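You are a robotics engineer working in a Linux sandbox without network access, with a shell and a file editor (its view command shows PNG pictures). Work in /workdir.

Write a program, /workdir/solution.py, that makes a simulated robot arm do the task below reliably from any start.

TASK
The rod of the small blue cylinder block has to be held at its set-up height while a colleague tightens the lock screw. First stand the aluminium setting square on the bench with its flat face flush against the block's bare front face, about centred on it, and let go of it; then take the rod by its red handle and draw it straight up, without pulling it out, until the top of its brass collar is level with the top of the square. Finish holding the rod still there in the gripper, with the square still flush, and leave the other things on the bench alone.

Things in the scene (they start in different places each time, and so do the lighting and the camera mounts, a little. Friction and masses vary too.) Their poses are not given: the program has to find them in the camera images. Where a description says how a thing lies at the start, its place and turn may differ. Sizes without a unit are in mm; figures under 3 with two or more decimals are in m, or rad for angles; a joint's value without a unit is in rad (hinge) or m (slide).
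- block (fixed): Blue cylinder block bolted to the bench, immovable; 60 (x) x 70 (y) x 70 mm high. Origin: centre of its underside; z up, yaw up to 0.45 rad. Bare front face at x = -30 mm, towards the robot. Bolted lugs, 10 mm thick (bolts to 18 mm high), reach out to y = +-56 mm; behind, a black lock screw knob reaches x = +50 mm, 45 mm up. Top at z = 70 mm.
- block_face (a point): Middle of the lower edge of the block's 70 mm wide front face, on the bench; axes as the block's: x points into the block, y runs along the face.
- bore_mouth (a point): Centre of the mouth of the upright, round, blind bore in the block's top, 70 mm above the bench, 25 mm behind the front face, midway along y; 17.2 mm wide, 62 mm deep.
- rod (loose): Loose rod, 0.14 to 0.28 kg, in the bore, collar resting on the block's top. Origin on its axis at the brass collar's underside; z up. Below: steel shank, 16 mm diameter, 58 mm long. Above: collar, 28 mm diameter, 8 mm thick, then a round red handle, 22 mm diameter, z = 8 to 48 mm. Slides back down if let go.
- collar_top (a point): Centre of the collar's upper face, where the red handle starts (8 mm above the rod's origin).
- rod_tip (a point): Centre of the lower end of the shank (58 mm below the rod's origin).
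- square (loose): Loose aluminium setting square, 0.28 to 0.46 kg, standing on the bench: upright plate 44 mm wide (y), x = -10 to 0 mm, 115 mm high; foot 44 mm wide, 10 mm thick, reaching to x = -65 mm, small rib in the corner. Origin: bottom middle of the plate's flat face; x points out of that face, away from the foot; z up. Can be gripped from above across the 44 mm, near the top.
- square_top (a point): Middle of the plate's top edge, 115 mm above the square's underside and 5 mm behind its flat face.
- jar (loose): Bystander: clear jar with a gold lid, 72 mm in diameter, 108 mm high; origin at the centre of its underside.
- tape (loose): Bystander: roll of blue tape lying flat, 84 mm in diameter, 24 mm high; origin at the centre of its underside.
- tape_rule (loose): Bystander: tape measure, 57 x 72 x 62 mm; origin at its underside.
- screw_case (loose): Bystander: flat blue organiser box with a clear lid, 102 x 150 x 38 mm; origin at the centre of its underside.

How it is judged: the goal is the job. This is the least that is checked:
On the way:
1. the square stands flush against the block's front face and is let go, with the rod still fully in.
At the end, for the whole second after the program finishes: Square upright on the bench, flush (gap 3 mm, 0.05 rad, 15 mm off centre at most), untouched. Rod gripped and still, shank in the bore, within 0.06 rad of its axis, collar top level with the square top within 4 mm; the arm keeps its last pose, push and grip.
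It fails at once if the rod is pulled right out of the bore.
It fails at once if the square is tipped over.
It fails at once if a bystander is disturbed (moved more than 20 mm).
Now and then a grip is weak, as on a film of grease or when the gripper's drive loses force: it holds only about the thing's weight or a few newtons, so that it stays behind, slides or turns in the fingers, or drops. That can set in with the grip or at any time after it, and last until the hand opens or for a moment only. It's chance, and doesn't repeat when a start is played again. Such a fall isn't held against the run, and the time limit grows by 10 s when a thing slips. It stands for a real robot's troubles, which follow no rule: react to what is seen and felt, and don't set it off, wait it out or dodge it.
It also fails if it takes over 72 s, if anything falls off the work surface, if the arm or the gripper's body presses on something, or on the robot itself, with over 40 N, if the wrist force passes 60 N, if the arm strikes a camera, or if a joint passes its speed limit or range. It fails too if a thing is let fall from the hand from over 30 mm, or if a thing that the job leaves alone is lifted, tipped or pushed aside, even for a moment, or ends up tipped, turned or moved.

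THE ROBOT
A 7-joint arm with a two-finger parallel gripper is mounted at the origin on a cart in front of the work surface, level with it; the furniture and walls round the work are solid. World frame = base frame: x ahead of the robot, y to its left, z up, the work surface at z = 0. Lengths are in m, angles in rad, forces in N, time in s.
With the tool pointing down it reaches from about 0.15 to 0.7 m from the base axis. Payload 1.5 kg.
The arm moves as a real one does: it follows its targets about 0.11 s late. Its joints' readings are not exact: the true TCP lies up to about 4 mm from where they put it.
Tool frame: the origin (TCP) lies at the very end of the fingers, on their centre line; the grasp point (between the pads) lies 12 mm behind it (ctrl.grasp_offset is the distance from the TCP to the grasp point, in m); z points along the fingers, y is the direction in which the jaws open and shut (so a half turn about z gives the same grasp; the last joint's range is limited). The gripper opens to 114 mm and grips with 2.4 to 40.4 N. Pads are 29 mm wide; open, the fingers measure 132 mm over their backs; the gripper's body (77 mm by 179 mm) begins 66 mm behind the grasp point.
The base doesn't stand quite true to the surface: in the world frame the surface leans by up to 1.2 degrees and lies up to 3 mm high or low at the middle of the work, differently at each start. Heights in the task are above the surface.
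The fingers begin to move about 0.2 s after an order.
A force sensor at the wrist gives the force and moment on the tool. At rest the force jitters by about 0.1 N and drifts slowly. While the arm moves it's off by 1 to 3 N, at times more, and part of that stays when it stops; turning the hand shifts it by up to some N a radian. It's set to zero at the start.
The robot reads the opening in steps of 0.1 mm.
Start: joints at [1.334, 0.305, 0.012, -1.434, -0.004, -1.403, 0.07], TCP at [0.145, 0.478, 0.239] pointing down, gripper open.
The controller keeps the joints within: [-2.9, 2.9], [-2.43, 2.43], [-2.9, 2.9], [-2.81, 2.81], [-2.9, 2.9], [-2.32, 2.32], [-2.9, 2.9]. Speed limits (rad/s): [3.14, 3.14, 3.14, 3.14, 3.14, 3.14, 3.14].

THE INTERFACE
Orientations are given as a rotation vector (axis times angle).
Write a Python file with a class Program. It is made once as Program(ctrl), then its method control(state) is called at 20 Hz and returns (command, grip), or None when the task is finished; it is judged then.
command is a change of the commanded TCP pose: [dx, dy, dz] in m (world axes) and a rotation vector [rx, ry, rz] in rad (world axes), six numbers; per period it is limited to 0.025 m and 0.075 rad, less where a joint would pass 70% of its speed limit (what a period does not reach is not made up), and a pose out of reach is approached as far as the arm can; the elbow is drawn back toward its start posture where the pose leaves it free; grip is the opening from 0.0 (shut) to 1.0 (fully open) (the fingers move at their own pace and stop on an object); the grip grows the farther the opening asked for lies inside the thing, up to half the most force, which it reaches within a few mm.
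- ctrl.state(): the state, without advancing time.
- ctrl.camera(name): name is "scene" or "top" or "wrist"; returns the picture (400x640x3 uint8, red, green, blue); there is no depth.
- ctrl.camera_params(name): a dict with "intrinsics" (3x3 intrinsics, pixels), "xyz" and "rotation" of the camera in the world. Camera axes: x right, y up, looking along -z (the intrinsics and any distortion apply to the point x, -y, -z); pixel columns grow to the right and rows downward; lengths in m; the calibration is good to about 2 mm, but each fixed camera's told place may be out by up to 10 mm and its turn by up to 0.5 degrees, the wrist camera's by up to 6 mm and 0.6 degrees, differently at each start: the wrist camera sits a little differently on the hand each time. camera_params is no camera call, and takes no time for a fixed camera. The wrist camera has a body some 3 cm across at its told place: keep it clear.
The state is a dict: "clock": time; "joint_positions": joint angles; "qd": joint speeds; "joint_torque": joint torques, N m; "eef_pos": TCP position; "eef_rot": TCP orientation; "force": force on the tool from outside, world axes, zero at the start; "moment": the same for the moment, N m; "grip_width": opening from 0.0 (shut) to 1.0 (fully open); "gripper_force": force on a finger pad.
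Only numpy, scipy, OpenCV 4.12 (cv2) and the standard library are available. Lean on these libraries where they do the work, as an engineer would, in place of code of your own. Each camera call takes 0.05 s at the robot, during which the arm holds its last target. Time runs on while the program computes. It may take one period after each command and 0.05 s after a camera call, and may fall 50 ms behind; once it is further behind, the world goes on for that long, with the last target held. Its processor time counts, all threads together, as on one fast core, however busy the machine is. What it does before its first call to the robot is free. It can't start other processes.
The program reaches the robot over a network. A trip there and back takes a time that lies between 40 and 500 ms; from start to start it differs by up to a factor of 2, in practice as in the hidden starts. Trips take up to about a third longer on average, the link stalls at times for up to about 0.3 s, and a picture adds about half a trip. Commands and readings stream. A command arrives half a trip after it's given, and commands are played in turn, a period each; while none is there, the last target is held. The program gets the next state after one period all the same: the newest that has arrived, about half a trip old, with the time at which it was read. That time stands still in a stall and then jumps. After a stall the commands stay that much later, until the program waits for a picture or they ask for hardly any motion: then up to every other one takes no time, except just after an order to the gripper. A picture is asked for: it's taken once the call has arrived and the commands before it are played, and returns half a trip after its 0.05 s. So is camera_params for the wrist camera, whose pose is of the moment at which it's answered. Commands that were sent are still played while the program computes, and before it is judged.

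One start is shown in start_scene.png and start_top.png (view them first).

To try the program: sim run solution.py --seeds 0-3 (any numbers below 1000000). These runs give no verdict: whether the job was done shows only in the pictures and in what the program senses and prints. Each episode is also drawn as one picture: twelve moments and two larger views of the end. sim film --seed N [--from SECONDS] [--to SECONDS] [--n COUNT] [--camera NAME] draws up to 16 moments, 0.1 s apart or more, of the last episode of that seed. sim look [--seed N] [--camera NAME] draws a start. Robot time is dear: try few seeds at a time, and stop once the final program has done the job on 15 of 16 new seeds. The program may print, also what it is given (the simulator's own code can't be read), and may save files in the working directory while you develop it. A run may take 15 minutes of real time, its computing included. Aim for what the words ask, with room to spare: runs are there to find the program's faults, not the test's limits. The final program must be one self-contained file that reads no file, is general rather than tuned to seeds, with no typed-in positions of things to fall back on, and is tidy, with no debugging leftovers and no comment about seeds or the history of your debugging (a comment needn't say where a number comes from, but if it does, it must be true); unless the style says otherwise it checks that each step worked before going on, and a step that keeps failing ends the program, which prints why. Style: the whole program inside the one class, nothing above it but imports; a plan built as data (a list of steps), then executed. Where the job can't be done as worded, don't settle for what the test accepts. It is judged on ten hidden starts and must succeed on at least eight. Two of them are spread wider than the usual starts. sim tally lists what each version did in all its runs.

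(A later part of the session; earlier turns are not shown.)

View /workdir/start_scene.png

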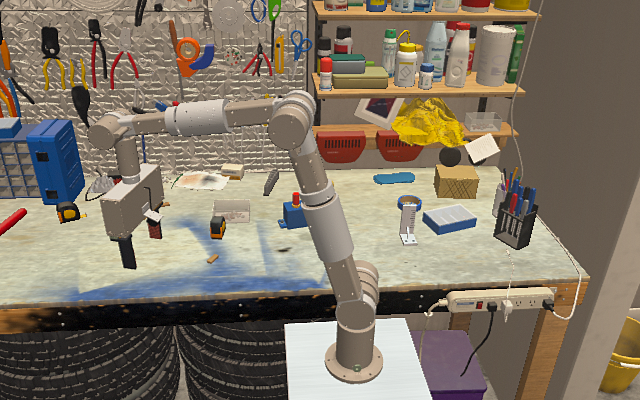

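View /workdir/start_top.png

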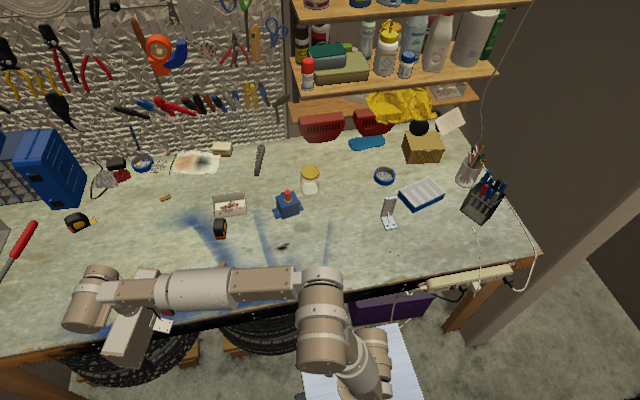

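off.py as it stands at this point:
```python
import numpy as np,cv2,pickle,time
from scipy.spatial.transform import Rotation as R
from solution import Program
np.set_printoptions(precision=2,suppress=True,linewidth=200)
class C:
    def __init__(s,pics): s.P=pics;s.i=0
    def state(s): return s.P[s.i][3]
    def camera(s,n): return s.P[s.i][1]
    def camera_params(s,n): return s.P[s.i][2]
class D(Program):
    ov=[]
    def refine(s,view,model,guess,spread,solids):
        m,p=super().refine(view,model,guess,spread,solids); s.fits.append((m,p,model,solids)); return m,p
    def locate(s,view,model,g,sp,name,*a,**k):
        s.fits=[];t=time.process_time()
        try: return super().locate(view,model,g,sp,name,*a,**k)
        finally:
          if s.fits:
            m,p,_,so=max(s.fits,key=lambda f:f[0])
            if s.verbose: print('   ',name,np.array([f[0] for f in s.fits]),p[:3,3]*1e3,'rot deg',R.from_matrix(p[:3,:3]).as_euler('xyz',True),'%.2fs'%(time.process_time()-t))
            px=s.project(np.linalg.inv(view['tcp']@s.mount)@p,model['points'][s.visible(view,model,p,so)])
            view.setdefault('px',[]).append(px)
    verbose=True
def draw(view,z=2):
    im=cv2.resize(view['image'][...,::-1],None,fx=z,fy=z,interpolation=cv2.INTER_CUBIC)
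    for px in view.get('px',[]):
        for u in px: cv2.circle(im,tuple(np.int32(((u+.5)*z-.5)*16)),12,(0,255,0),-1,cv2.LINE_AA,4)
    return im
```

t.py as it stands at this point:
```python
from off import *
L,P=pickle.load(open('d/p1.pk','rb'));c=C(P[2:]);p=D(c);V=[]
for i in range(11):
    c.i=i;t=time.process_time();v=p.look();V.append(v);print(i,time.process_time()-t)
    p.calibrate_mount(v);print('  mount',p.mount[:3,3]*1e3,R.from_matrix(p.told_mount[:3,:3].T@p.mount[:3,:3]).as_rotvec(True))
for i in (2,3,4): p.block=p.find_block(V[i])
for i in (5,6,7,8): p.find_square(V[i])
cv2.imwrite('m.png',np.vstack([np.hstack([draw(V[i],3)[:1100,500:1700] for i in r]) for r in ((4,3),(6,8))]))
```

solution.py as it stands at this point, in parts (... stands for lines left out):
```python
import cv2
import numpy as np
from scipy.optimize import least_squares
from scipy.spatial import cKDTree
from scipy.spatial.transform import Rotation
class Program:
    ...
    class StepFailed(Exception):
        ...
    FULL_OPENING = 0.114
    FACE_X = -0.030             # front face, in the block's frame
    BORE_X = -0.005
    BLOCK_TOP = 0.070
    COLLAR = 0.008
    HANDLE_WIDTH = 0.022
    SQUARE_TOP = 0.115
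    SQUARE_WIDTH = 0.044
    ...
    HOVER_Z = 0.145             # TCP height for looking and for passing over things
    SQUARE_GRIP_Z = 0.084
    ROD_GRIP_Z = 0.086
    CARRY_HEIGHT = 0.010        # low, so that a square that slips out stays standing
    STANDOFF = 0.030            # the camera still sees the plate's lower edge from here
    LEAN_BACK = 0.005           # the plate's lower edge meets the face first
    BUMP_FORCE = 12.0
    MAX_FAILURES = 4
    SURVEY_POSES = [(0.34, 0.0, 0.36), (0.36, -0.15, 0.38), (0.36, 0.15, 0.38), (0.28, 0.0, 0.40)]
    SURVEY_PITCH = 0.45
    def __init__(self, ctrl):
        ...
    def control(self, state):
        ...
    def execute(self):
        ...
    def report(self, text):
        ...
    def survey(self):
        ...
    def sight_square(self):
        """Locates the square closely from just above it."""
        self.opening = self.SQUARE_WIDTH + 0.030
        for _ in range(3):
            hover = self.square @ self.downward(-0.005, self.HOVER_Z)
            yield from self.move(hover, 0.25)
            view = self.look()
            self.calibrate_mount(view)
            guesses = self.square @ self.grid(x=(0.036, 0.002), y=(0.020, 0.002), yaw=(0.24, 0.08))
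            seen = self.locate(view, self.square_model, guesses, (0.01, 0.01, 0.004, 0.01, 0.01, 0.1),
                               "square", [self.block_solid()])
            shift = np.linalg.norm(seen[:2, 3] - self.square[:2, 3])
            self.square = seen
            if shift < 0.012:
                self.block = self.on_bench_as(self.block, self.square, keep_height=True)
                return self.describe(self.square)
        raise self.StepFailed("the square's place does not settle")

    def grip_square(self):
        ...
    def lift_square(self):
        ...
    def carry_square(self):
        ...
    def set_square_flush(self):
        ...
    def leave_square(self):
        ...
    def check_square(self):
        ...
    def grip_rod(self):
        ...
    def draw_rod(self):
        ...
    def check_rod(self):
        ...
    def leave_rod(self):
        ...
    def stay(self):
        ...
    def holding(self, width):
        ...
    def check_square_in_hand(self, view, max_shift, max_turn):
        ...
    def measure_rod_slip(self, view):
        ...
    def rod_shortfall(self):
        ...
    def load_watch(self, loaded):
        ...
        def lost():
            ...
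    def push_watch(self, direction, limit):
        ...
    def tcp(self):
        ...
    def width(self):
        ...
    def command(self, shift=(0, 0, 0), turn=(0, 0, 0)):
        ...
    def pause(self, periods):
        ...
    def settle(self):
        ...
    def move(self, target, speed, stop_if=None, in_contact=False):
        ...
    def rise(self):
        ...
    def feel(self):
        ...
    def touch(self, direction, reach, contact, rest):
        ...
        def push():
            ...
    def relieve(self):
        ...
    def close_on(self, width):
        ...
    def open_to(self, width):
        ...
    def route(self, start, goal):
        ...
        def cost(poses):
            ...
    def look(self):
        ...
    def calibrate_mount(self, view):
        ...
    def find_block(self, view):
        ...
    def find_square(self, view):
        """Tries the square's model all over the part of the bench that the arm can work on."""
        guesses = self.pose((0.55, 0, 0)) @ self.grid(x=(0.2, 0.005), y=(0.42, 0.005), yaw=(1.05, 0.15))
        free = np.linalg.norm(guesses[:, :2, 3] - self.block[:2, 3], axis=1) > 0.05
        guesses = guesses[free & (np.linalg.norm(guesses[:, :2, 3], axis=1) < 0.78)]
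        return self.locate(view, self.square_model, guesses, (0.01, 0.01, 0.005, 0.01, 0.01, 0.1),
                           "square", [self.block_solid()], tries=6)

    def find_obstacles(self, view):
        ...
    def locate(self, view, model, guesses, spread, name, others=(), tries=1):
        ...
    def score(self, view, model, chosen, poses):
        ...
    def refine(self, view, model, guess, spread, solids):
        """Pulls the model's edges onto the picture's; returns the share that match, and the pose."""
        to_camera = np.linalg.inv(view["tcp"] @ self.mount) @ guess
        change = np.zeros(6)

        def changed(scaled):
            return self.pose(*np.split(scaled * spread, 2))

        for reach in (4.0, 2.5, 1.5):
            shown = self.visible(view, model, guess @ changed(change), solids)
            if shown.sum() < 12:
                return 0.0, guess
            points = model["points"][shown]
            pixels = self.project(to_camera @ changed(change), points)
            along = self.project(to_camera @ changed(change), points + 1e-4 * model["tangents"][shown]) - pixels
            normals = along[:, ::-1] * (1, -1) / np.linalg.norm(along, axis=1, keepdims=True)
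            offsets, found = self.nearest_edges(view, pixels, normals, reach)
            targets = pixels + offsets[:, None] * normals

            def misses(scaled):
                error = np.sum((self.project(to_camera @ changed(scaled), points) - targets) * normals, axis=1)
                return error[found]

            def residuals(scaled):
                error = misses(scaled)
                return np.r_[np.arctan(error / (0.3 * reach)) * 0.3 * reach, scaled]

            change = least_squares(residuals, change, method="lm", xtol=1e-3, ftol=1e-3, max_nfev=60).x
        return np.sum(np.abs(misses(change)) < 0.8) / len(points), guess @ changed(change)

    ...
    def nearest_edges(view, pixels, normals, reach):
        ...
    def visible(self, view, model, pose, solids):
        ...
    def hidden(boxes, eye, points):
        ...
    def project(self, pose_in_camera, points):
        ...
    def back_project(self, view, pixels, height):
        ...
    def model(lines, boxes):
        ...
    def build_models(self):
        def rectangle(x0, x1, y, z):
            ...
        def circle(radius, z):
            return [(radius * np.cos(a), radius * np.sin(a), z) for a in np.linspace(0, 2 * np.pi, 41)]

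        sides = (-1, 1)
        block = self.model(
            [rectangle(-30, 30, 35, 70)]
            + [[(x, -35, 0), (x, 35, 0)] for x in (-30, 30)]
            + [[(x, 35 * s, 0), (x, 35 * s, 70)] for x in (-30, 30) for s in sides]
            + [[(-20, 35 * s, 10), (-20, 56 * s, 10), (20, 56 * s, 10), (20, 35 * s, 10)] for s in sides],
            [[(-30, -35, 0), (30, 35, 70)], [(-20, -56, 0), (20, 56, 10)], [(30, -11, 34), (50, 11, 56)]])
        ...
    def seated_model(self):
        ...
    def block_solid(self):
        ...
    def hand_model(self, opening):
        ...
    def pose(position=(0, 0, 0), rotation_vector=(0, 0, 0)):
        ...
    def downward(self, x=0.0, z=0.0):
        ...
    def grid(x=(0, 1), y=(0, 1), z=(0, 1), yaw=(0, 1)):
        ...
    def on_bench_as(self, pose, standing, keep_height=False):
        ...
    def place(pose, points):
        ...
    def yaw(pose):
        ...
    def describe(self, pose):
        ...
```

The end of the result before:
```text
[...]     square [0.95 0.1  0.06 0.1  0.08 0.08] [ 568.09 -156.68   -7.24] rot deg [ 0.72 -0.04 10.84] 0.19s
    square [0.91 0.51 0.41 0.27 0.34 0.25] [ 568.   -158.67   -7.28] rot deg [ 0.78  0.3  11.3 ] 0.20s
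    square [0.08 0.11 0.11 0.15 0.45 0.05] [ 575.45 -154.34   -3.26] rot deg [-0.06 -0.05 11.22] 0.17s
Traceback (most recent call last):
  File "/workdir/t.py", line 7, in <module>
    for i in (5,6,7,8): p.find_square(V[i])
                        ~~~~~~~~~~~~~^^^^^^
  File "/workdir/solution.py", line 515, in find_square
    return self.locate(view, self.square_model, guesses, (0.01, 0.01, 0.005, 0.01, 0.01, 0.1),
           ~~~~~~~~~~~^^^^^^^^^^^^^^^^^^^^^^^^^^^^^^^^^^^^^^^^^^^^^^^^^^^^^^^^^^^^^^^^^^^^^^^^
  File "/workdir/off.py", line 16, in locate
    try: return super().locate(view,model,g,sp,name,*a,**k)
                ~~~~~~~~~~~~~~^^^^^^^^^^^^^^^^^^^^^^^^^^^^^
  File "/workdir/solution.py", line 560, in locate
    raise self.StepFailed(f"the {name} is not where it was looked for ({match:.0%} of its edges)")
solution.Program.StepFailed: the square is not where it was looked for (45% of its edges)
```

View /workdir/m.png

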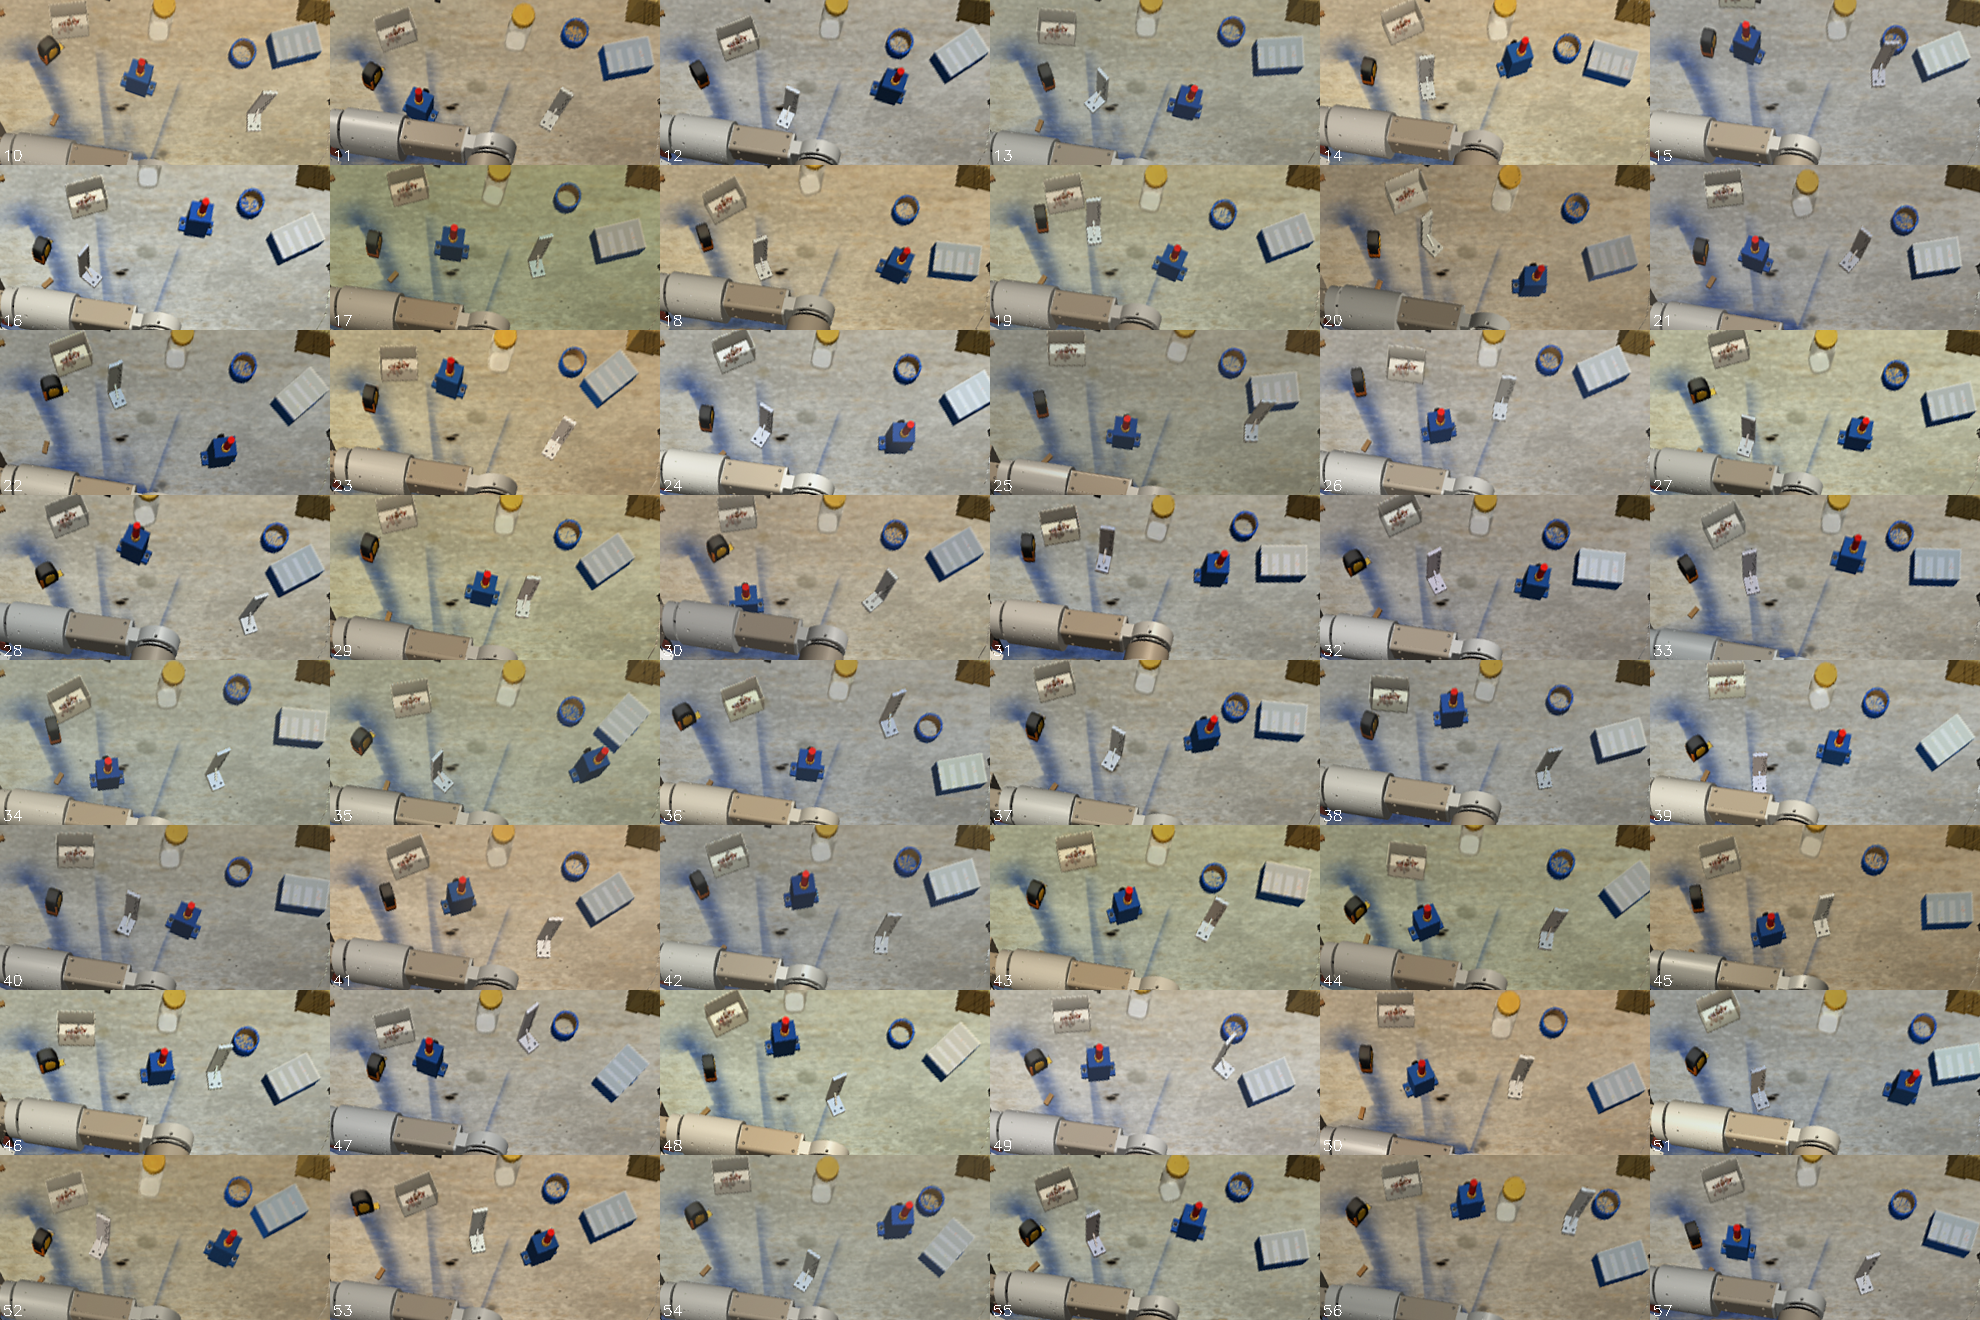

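```bash
cd /workdir; cat > t.py <<'E'
from off import *
L,P=pickle.load(open('d/p1.pk','rb'));c=C(P[2:]);p=D(c);V=[]
def edges(v,model,pose,so):
    sh=p.visible(v,model,pose,so);T=np.linalg.inv(v['tcp']@p.mount)@pose;pts=model['points'][sh];tg=model['tangents'][sh]
    px=p.project(T,pts);a=p.project(T,pts+1e-4*tg)-px;n=a[:,::-1]*(1,-1)/np.linalg.norm(a,axis=1,keepdims=True)
    o,f=p.nearest_edges(v,px,n,3.)
    key=np.c_[tg,np.cross(pts,tg)*1e3].round(2);br=np.flatnonzero(np.abs(np.diff(key,axis=0)).sum(1)>.05)+1
    for g in np.split(np.arange(len(pts)),br):
        if len(g)>1: print('      ',pts[g[0]]*1e3,pts[g[-1]]*1e3,'n',n[g[0]],o[g][f[g]][::max(1,len(g)//6)])
for i in range(11):
    c.i=i;v=p.look();V.append(v)
    if i<9:p.calibrate_mount(v)
v=V[8];edges(v,v['hand'],p.fits[0][1],[])
for i in (2,3,4): 
    p.block=p.find_block(V[i])
    if i>2:edges(V[i],p.seated_model(),p.block,[])
for i in (5,6): s=p.find_square(V[i])
for i in (7,8): s=p.locate(V[i],p.square_model,s@p.grid(x=(.01,.002),y=(.01,.002)),(0.01, 0.01, 0.004, 0.01, 0.01, 0.1),'sq')
edges(V[8],p.square_model,s,[])
cv2.imwrite('m.png',np.vstack([np.hstack([draw(V[i],3)[:1050,650:1700] for i in r]) for r in ((4,3),(6,8))]))
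E
OPENBLAS_NUM_THREADS=1 python3 t.py | tail -n +9
```

View /workdir/m.png

```text
    hand [0.93] [ 570.44 -171.81  153.79] rot deg [179.95  -0.27  -0.09] 0.01s
       [ 10.56 -57.    -1.2 ] [-10.56 -57.    -1.2 ] n [ 1.   -0.05] []
       [-13.2  -57.    -3.83] [-13.2  -57.   -43.24] n [0.96 0.3 ] [-1.8  -2.59]
       [ -7.92 -60.   -48.5 ] [ 10.56 -60.   -48.5 ] n [-1.    0.07] [-3.1  -2.63 -2.71 -2.66 -2.72 -2.63 -2.77 -2.67]
       [ 13.2  -60.   -45.87] [ 13.2  -60.    -3.83] n [-0.9  -0.44] [-0.8   2.92]
       [ 14.5 -66.   -2.5] [ 14.5 -66.  -37.5] n [0.85 0.52] [3.13 3.33]
       [10.56 57.   -1.2 ] [-10.56  57.    -1.2 ] n [0.99 0.12] [-1.04  1.07 -1.05  1.06 -1.06  1.05  1.08 -1.04 -3.15]
       [-13.2   57.    -3.83] [-13.2   57.   -43.24] n [ 0.71 -0.7 ] [0.81 1.93 1.13 0.99 1.28 2.64 1.37 1.33]
       [ -7.92  60.   -48.5 ] [ 10.56  60.   -48.5 ] n [-0.98 -0.18] []
       [ 13.2   60.   -45.87] [13.2  60.   -3.83] n [-0.56  0.83] [ 0.53 -0.77 -1.19 -0.77 -0.88 -0.74  1.09]
       [14.5 66.  -2.5] [ 14.5  66.  -37.5] n [ 0.53 -0.85] [2.8  2.99]
    block [0.84 0.34 0.36] [676.81 234.91   1.26] rot deg [  0.8    0.52 -24.41] 0.05s
    block [0.93 0.15 0.32] [677.73 233.98   0.43] rot deg [  0.91   0.51 -24.54] 0.06s
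       [-27.5 -35.   70. ] [ 27.5 -35.   70. ] n [-0.79 -0.61] [-0.1  -0.39  0.   -0.08  0.03]
       [ 30.  -32.5  70. ] [30.  32.5 70. ] n [-0.59  0.8 ] [-0.09 -0.07 -0.25 -0.18 -0.02 -0.01 -0.02]
       [27.5 35.  70. ] [-27.5  35.   70. ] n [0.82 0.57] [-0.52  0.41  0.34  0.27  0.39  0.23 -0.36 -0.09]
       [-30.   32.5  70. ] [-30.  -32.5  70. ] n [ 0.56 -0.83] [-0.21 -0.01 -0.23 -0.15 -0.14  0.04 -0.23]
       [-30.   35.    2.5] [-30.   35.   67.5] n [0.83 0.55] [-0.2   0.15 -0.25 -0.05  0.05  0.11 -0.04]
       [ 30.  -35.   62.5] [ 30.  -35.   67.5] n [ 0.53 -0.85] [0.21 0.41 0.36]
       [30.  35.   2.5] [30.  35.  67.5] n [-0.71 -0.7 ] [ 0.02 -0.16 -0.23  0.15  0.   -0.06 -0.07]
       [-17.5 -56.   10. ] [ 17.5 -56.   10. ] n [-0.79 -0.61] [ 0.4   0.42  0.53  0.21 -0.1   0.49  0.64  0.47]
       [-20.    37.62  10.  ] [-20.    53.38  10.  ] n [-0.57  0.82] [ 0.24  0.06 -0.2   0.13  0.01  0.44  0.07]
       [-17.5  56.   10. ] [17.5 56.  10. ] n [-0.83 -0.56] [ 0.12  0.1   0.07  0.15  0.32 -0.17  0.01  0.18]
       [20.   53.38 10.  ] [20.   37.62 10.  ] n [ 0.59 -0.81] [2.85 2.57]
    block [0.87 0.25 0.25] [677.58 235.4    1.91] rot deg [  0.35   0.38 -24.32] 0.06s
       [-27.5 -35.   70. ] [ 27.5 -35.   70. ] n [-0.81 -0.59] [-0.07 -0.12 -0.16 -0.22 -0.19 -0.12 -0.21 -1.11]
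       [ 30.  -32.5  70. ] [30.  32.5 70. ] n [-0.54  0.84] [ 0.02  0.03 -0.12  0.09 -0.39 -0.09 -0.1  -0.12]
       [27.5 35.  70. ] [-27.5  35.   70. ] n [0.79 0.62] [ 0.09 -0.19 -0.04 -0.04 -0.19 -0.24 -0.1  -0.14]
       [-30.   32.5  70. ] [-30.  -32.5  70. ] n [ 0.55 -0.83] [ 0.14  0.05  0.06  0.02 -0.1  -0.14 -0.14]
       [-30.  -32.5   0. ] [-30.   32.5   0. ] n [-0.56  0.83] [ 0.11 -0.17 -0.03 -0.15  0.18 -0.02 -0.28]
       [-30.  -35.    2.5] [-30.  -35.   67.5] n [-0.96 -0.28] [-0.22 -1.19 -2.2  -3.06]
       [-30.   35.    2.5] [-30.   35.   67.5] n [-1.   0.1] [ 0.01  0.19 -0.05  3.22 -0.07  0.02 -0.17]
       [ 30.  -35.    2.5] [ 30.  -35.   67.5] n [-0.93 -0.37] [0.42 0.44 0.38 0.32 0.5  0.22 0.16]
       [-20.   -37.62  10.  ] [-20.   -53.38  10.  ] n [ 0.55 -0.83] [-0.51 -2.81 -0.45 -0.49 -0.43 -0.5  -0.37]
       [-17.5 -56.   10. ] [ 17.5 -56.   10. ] n [-0.81 -0.58] [-0.05 -0.4  -0.29 -0.34 -0.47 -0.2  -0.48 -0.19]
       [ 20.   -53.38  10.  ] [ 20.   -37.62  10.  ] n [-0.55  0.84] [-2.26 -2.3  -2.4  -2.23 -2.16 -2.38 -2.26]
       [-20.   45.5  10. ] [-20.    53.38  10.  ] n [-0.55  0.83] [2.77 0.16 2.62 2.03]
       [-17.5  56.   10. ] [-7.5 56.  10. ] n [-0.79 -0.62] [-0.36 -0.31 -0.29 -0.32 -0.73]
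    square [0.95 0.07 0.09 0.09 0.11 0.1 ] [ 568.38 -156.68   -6.14] rot deg [ 0.74 -0.03 10.78] 0.17s
    square [0.91 0.52 0.52 0.28 0.34 0.24] [ 568.07 -158.49   -5.89] rot deg [ 0.78  0.32 11.22] 0.18s
    sq [0.91] [ 566.34 -156.89   -7.16] rot deg [ 1.02 -0.1  11.32] 0.01s
    sq [0.95] [ 565.3  -157.63   -6.52] rot deg [ 1.09 -0.22 11.43] 0.01s
       [ -7.5 -22.  115. ] [ -2.5 -22.  115. ] n [-0.98  0.17] [ 0.08 -0.08  0.06]
       [  0.   -19.41 115.  ] [  0.    19.41 115.  ] n [0.2  0.98] [0.27 0.14 0.25 0.27 0.05 0.29 0.2  0.15]
       [ -2.5  22.  115. ] [ -7.5  22.  115. ] n [ 0.97 -0.22] [-0.1   0.02  0.06]
       [-10.    19.41 115.  ] [-10.   -19.41 115.  ] n [-0.2  -0.98] [0.52 0.76 0.82 1.22 0.93 0.73 0.68 0.36]
       [-62.5 -22.   10. ] [-57.5 -22.   10. ] n [-0.98  0.18] [0.6  0.71 0.6 ]
       [-57.5  22.   10. ] [-62.5  22.   10. ] n [ 0.98 -0.22] [-0.01  0.3   0.04]
       [-65.    19.41  10.  ] [-65.   -19.41  10.  ] n [-0.2  -0.98] [-0.06 -0.02 -0.   -0.06  0.04  0.05  0.06  0.08]
       [  0.   -19.41   0.  ] [ 0.   19.41  0.  ] n [0.2  0.98] [-0.13  0.08  0.21  0.05 -0.01  0.15  0.03  0.06]
       [  0.  -22.    2.5] [  0.  -22.  112.5] n [ 0.86 -0.5 ] [-0.36  0.05  0.01  0.25  0.08  0.03  0.21]
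       [ 0.  22.   2.5] [  0.   22.  112.5] n [ 1.   -0.01] [ 0.16  0.02  0.01 -0.04 -0.06 -0.1  -0.15]
```

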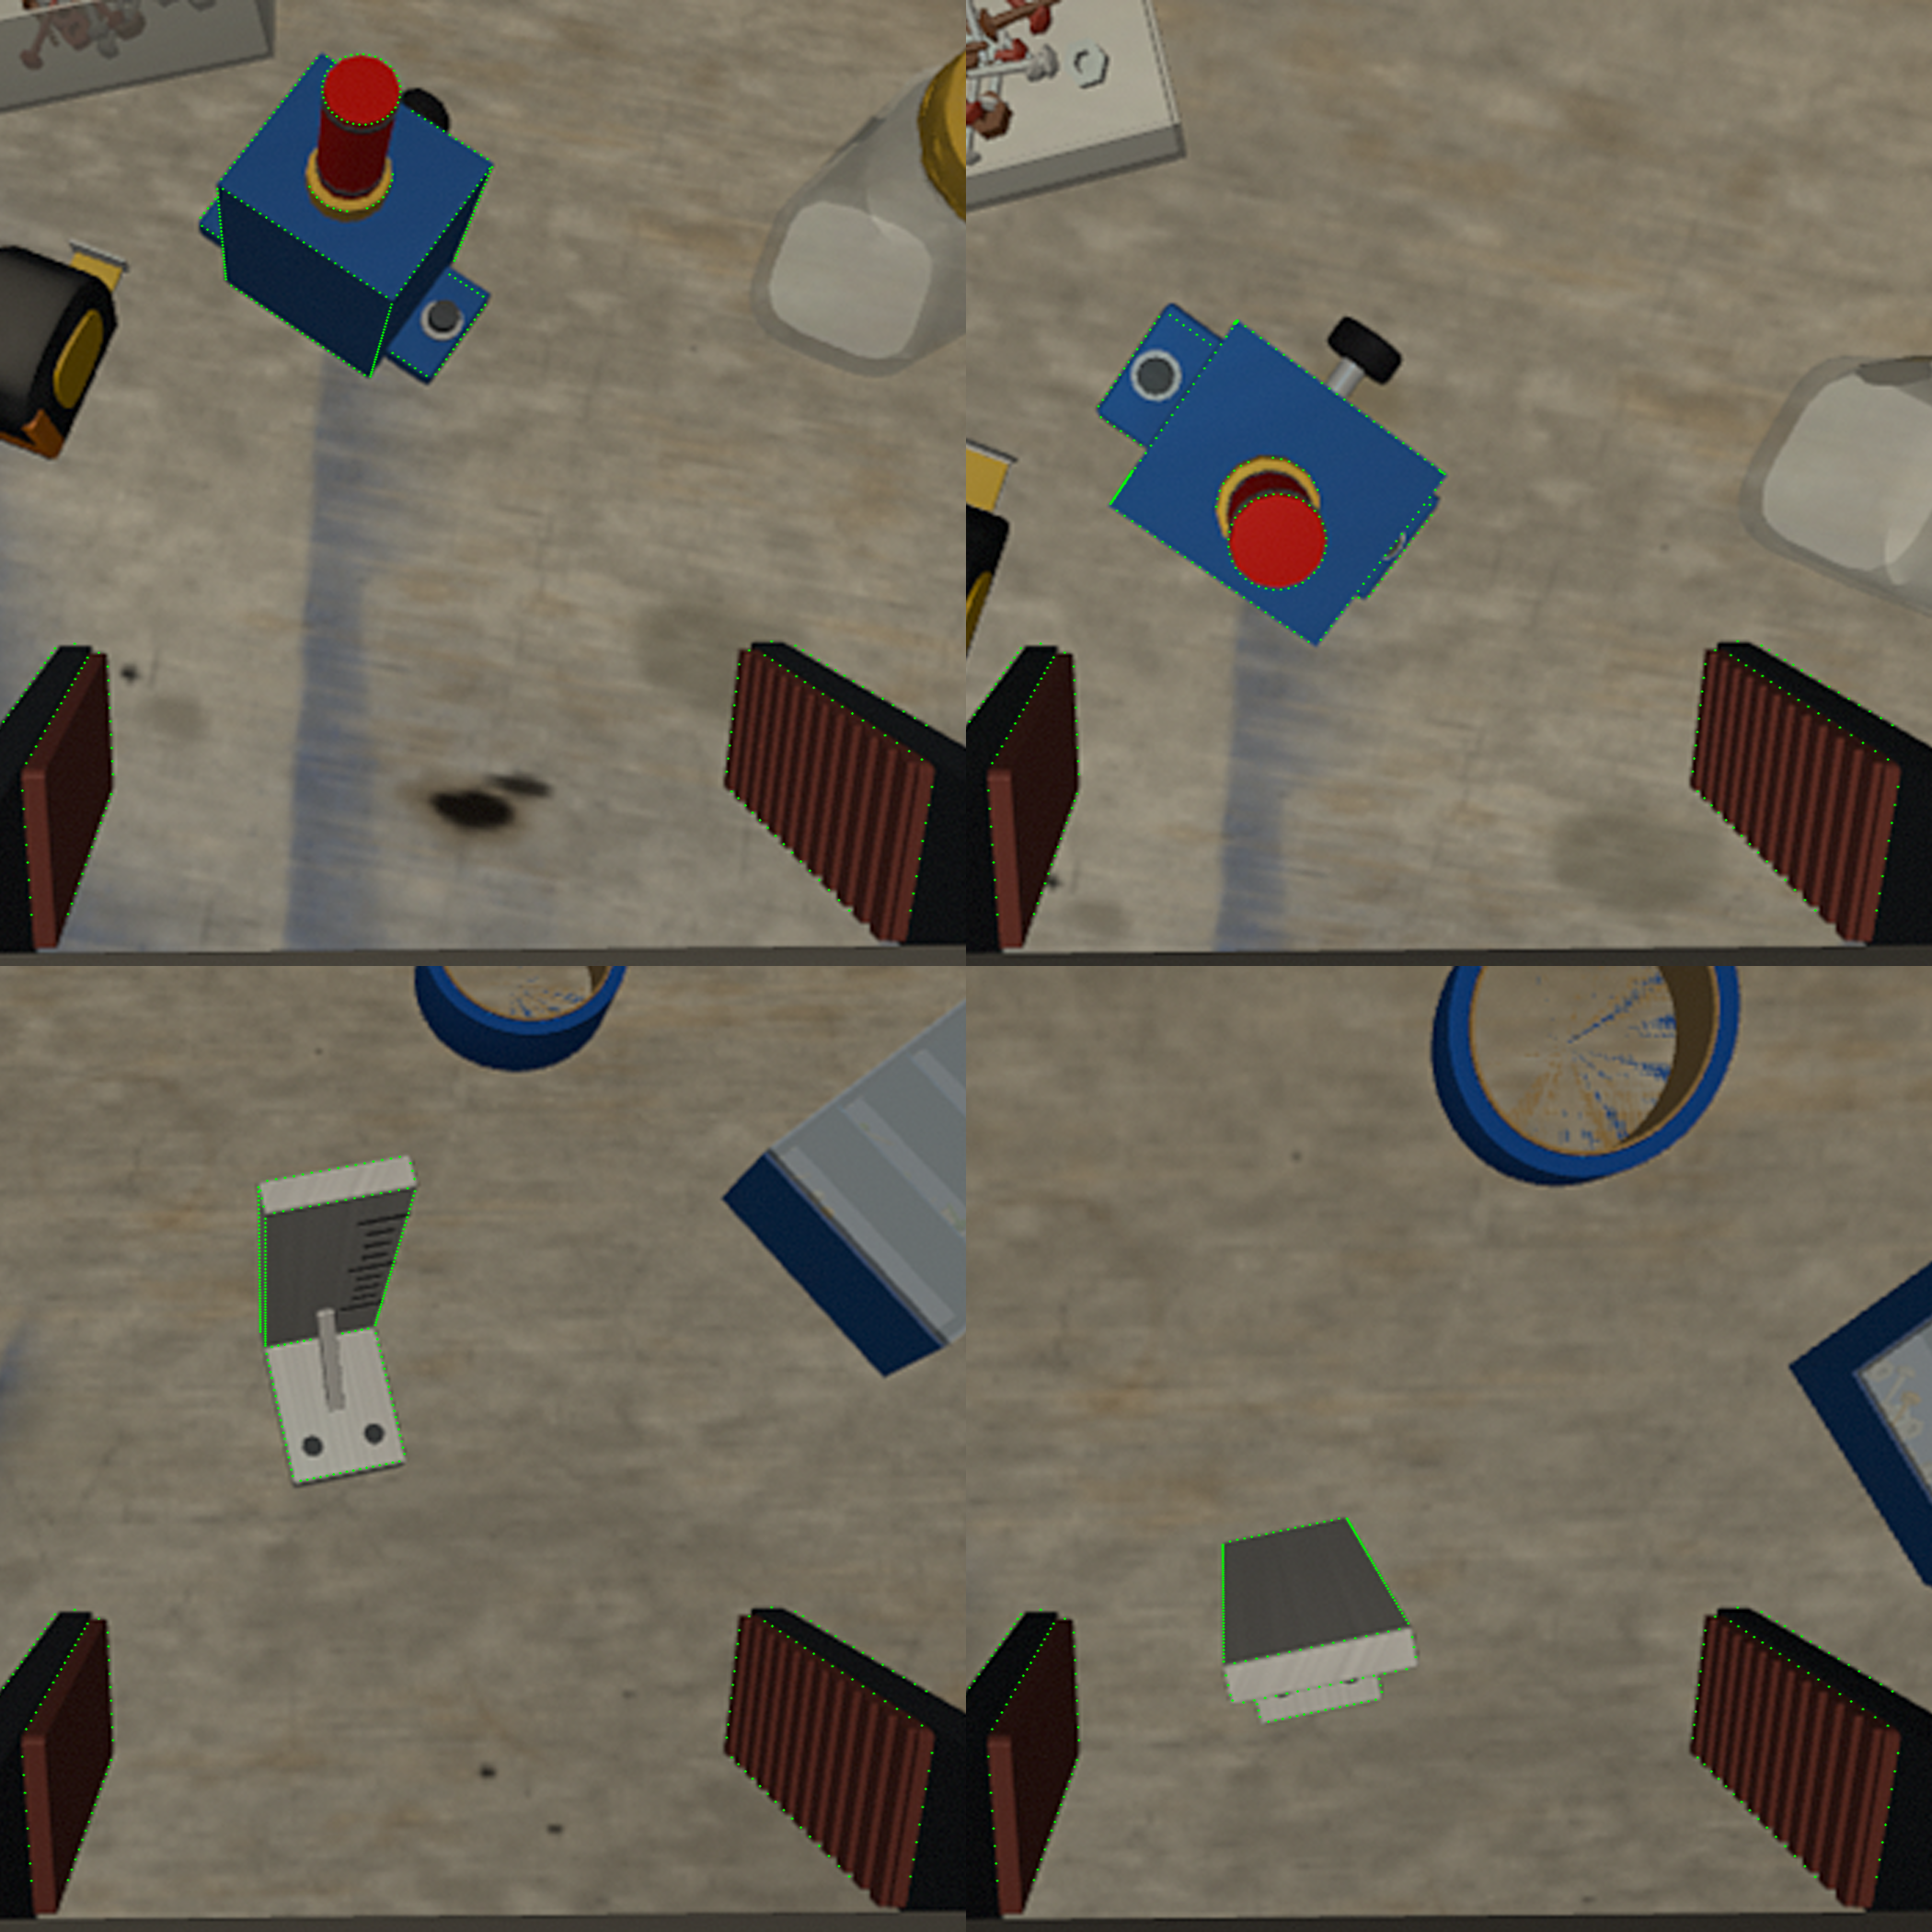

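```bash
cd /workdir; python3 - <<'E'
s=open('solution.py').read()
s=s.replace("(20, 56 * s, 10), (20, 35 * s, 10)","(23, 56 * s, 10), (23, 35 * s, 10)").replace("(20, 56, 10)]","(23, 56, 10)]")
s=s.replace("""            normals = along[:, ::-1] * (1, -1) / np.linalg.norm(along, axis=1, keepdims=True)
""","""            stretch = np.linalg.norm(along, axis=1)
            normals = along[:, ::-1] * (1, -1) / stretch[:, None]
            weights = stretch / stretch.max()       # foreshortened edges count for less
""")
s=s.replace("np.r_[np.arctan(error / (0.3 * reach)) * 0.3 * reach, scaled]","np.r_[np.sqrt(weights[found]) * np.arctan(error / (0.3 * reach)) * 0.3 * reach, scaled]")
s=s.replace("return np.sum(np.abs(misses(change)) < 0.8) / len(points), guess","return weights[found] @ (np.abs(misses(change)) < 0.8) / weights.sum(), guess")
s=s.replace("self.grid(x=(0.036, 0.002), y=(0.020, 0.002), yaw=(0.24, 0.08))","self.grid(x=(0.030, 0.0015), y=(0.018, 0.0015), z=(0.004, 0.004),\n                                              yaw=(0.24, 0.06))")
s=s.replace("self.grid(x=(0.2, 0.005), y=(0.42, 0.005), yaw=(1.05, 0.15))","self.grid(x=(0.2, 0.004), y=(0.42, 0.004), yaw=(1.05, 0.15))")
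open('solution.py','w').write(s)
E
cat > devtail.py <<'E'

import pickle,time,os
Base=Program
class Program(Base):
    def __init__(s,c):
        s.L=[];s.V=[];s.msgs=[];s.tag='%d_%d'%(time.time()*1000%1e9,os.getpid())
        s.cp=c.camera_params('wrist');s.st0=c.state()
        super().__init__(c)
    def control(s,st):
        r=super().control(st)
        s.L.append((st,s.aim.copy(),s.opening))
        if r is None or (st['clock']>69 and not hasattr(s,'dumped')):
            s.dumped=1
            print('log',s.tag)
            pickle.dump(dict(L=s.L,V=s.V,cp=s.cp,st0=s.st0,msgs=s.msgs,obs=getattr(s,'obstacles',None)),open('d/r_%s.pk'%s.tag,'wb'))
        return r
    def report(s,t): s.msgs.append((len(s.L),t)); super().report(t)
    def look(s):
        v=super().look(); s.V.append(dict(image=v['image'],state=s.state,px=[],i=len(s.L),fits=[])); return v
    def refine(s,view,model,guess,spread,solids):
        m,p=super().refine(view,model,guess,spread,solids); s.fits.append((m,p,model,solids)); return m,p
    def locate(s,view,model,g,sp,name,*a,**k):
        s.fits=[]
        try: return super().locate(view,model,g,sp,name,*a,**k)
        finally:
          if s.fits:
            m,p,_,so=max(s.fits,key=lambda f:f[0]);h=np.linalg.inv(view['tcp'])@p
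            if VERB: print('        ',len(s.V)-1,name,np.array([f[0] for f in s.fits]).round(2),(p[:3,3]*1e3).round(1),Rotation.from_matrix(p[:3,:3]).as_euler('xyz',True).round(2),'hand',(h[:3,3]*1e3).round(1),Rotation.from_matrix(np.diag([1,-1,-1])@h[:3,:3]).as_rotvec(True).round(2))
            s.V[-1]['fits'].append((name,m,p,s.mount))
            s.V[-1]['px'].append(s.project(np.linalg.inv(view['tcp']@s.mount)@p,model['points'][s.visible(view,model,p,so)]))
np.set_printoptions(suppress=True,linewidth=200)
E
cat > mk.sh <<'E'
(cat solution.py; echo "VERB=${1:-1}"; cat devtail.py $2) > dev.py
E
cat > show.py <<'E'
import sys,glob,os
from off import *
f=sorted(glob.glob('d/r_*.pk'),key=os.path.getmtime)[-1] if sys.argv[1]=='last' else glob.glob('d/r_%s*.pk'%sys.argv[1])[0]
D=pickle.load(open(f,'rb'))
if sys.argv[2]=='v':
    idx=[int(a) for a in sys.argv[3:]] or range(len(D['V']))
    I=[draw(D['V'][i],2)[60:720,400:1060] if i else cv2.resize(draw(D['V'][i],2),(660,660)) for i in idx]
    while len(I)%3:I.append(0*I[0])
    cv2.imwrite('m.png',np.vstack([np.hstack(I[i:i+3]) for i in range(0,len(I),3)]))
else:
    a,b=map(float,sys.argv[3:5]);M=dict(D['msgs'])
    for i,(st,aim,o) in enumerate(D['L']):
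        if a<st['clock']<b:
            Rm=aim[:3,:3]@np.diag([1,-1,-1])
            print('%.2f'%st['clock'],'aim',aim[:3,3]@Rm*1e3 if 0 else aim[:3,3]*1e3,'err',(st['eef_pos']-aim[:3,3])@Rm*1e3,'F',st['force']@Rm,'M',st['moment']@Rm*10,'w %.1f %.1f'%(st['grip_width']*114,st['gripper_force']),M.get(i,''))
E
sh mk.sh; sim run dev.py --seeds 0; python3 show.py last v
```

View /workdir/m.png

```text
seed 0: ran (71.58 s, 0.51 s of it while the program computed)
  peaks (forces smoothed over 0.04 s; joint_speed as a share of its limit): {'wrist_N': 7.9, 'joint_speed': 0.45}
  printed:
             0 hand [0.92] [338.7  -2.3 361.8] [-179.97  -25.97   -0.21] hand [-3.6  2.6 -2. ] [-179.83   -0.2     0.06]
             0 block [0.92 0.41 0.92] [675.7 241.    1. ] [  0.37   0.27 -24.17] hand [ 139.7 -243.4  469.1] [ -4.92  25.83 -23.48]
             0 square [0.99 0.4  0.43 0.47 0.38 0.48] [ 570.3 -153.6   -4.3] [ 0.64  0.03 11.87] hand [ 44.8 151.9 429.1] [ 3.47 26.   11.89]
      3.2 s  survey: block at (0.676, 0.241, 0.001), yaw -0.42, square at (0.570, -0.154, -0.004), yaw 0.21
             1 hand [0.92] [ 567.8 -155.1  143.8] [-179.32   -0.22   12.64] hand [-3.7  2.6 -1.8] [-179.81   -0.03    0.05]
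             1 square [0.93] [ 565.4 -159.    -4.7] [ 0.98 -0.26 11.64] hand [ -7.5   7.2 146.5] [ 0.48 -0.01 -0.97]
      6.2 s  sight square: at (0.565, -0.159, -0.005), yaw 0.20
      8.3 s  grip square: 43.8 mm wide, 20 N
             2 square [0.93] [ 565.4 -159.7    3.6] [ 1.26 -0.42 11.29] hand [ 5.6  0.  89.1] [ 0.34  0.03 -0.08]
      9.4 s  lift square: done
     14.7 s  carry square: done
             3 square [0.9] [621.1 264.8  10.2] [  1.35   0.26 -24.48] hand [ 5.4  0.1 90.2] [ 0.74 -0.09 -0.34]
             3 block [0.8] [679.2 232.5   1.3] [  0.9    0.35 -24.47] hand [71.6  5.9 98.7] [ 0.29  0.01 -0.33]
             4 square [0.96] [648.5 249.2   5. ] [  1.13  -0.3  -24.57] hand [ 5.9 -0.2 90.7] [ 0.96 -0.47 -0.48]
     23.2 s  set square flush failed: no contact where it was expected
             5 hand [0.87] [643.2 249.9 148.8] [-178.98    0.43  -24.55] hand [-3.7  2.7 -1.8] [-179.83   -0.06    0.05]
             5 square [0.91] [651.  253.7  -3.1] [  1.23   0.52 -24.25] hand [  2.9  -1.8 150.1] [0.39 0.13 0.34]
     26.2 s  sight square: at (0.651, 0.254, -0.003), yaw -0.42
     28.4 s  grip square: 43.8 mm wide, 20 N
             6 square [0.95] [648.2 252.3   4.4] [  1.09   0.51 -24.46] hand [ 4.7  1.5 85. ] [ 0.04 -0.23 -0.26]
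     29.6 s  lift square: done
     30.6 s  carry square: done
             7 square [0.9] [627.8 260.9  19.1] [  1.95  -0.14 -24.83] hand [ 5.4  1.  84.8] [ 0.25 -0.5  -0.37]
             7 block [0.72] [678.2 235.7   1.1] [  1.22   0.49 -24.34] hand [ 61.9   3.6 102.4] [-0.48  0.15  0.1 ]
             8 square [1.] [649.2 248.    5.1] [  1.29   0.04 -24.4 ] hand [ 5.5  1.1 85. ] [ 0.26 -0.59 -0.37]
     38.7 s  set square flush failed: no contact where it was expected
             9 hand [0.86] [642.  248.8 148.4] [-178.61    0.49  -24.32] hand [-3.7  2.7 -1.8] [-179.83   -0.05    0.05]
             9 square [0.93] [650.  254.   -1.6] [  1.2    0.38 -23.66] hand [  2.7  -2.1 148.3] [-0.02 -0.07  0.69]
     41.4 s  sight square: at (0.650, 0.254, -0.002), yaw -0.41
     43.6 s  grip square: 43.8 mm wide, 20 N
             10 square [0.99] [649.8 254.    6.4] [  1.15  -0.2  -23.62] hand [ 6.8  0.6 85.1] [ 0.03 -0.72 -0.03]
     44.7 s  lift square: done
     45.7 s  carry square: done
             11 square [0.92] [622.2 261.4  16.1] [  1.59   0.62 -24.38] hand [ 5.7  0.7 85.8] [ 0.35 -0.34 -0.2 ]
             11 block [0.74] [679.  235.3   1. ] [  1.19   0.4  -24.27] hand [68.5  1.6 99.8] [-0.05 -0.55 -0.08]
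             12 square [1.] [647.9 246.1   4.3] [  0.98   0.09 -24.25] hand [ 5.8  0.8 86.3] [ 0.34 -0.52 -0.18]
     53.9 s  set square flush failed: no contact where it was expected
             13 hand [0.84] [641.  246.9 148.7] [-178.61    0.39  -24.19] hand [-3.7  2.7 -1.8] [-179.84   -0.05    0.06]
             13 square [0.92] [648.9 250.9  -2.2] [  1.11   0.51 -23.34] hand [  2.9  -1.  149.1] [-0.12  0.17  0.88]
     56.5 s  sight square: at (0.649, 0.251, -0.002), yaw -0.41
     58.7 s  grip square: 43.8 mm wide, 20 N
             14 square [0.99] [648.9 249.7   5.8] [  1.02   0.04 -23.67] hand [ 6.3  1.1 84.1] [-0.06 -0.57 -0.33]
     59.8 s  lift square: done
     60.8 s  carry square: done
             15 square [0.9] [625.7 261.7  16.5] [  1.73   0.19 -24.37] hand [ 6.2  0.7 84.4] [ 0.29 -0.62 -0.47]
             15 block [0.76] [678.8 233.9   1.2] [  1.09   0.5  -24.48] hand [66.4  5.  98.8] [-0.34 -0.31 -0.59]
             16 square [1.] [648.2 246.    4.8] [  1.     0.35 -24.47] hand [ 6.3  0.8 84.5] [ 0.26 -0.65 -0.48]
     68.3 s  set square flush failed: no contact where it was expected
    log 221402727_1835
     70.2 s  giving up: 'set square flush' keeps failing: no contact where it was expected
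    log 221402727_1835
seed 0 drawn, picture: /workdir/pics/film_3_0.png
1 run
```

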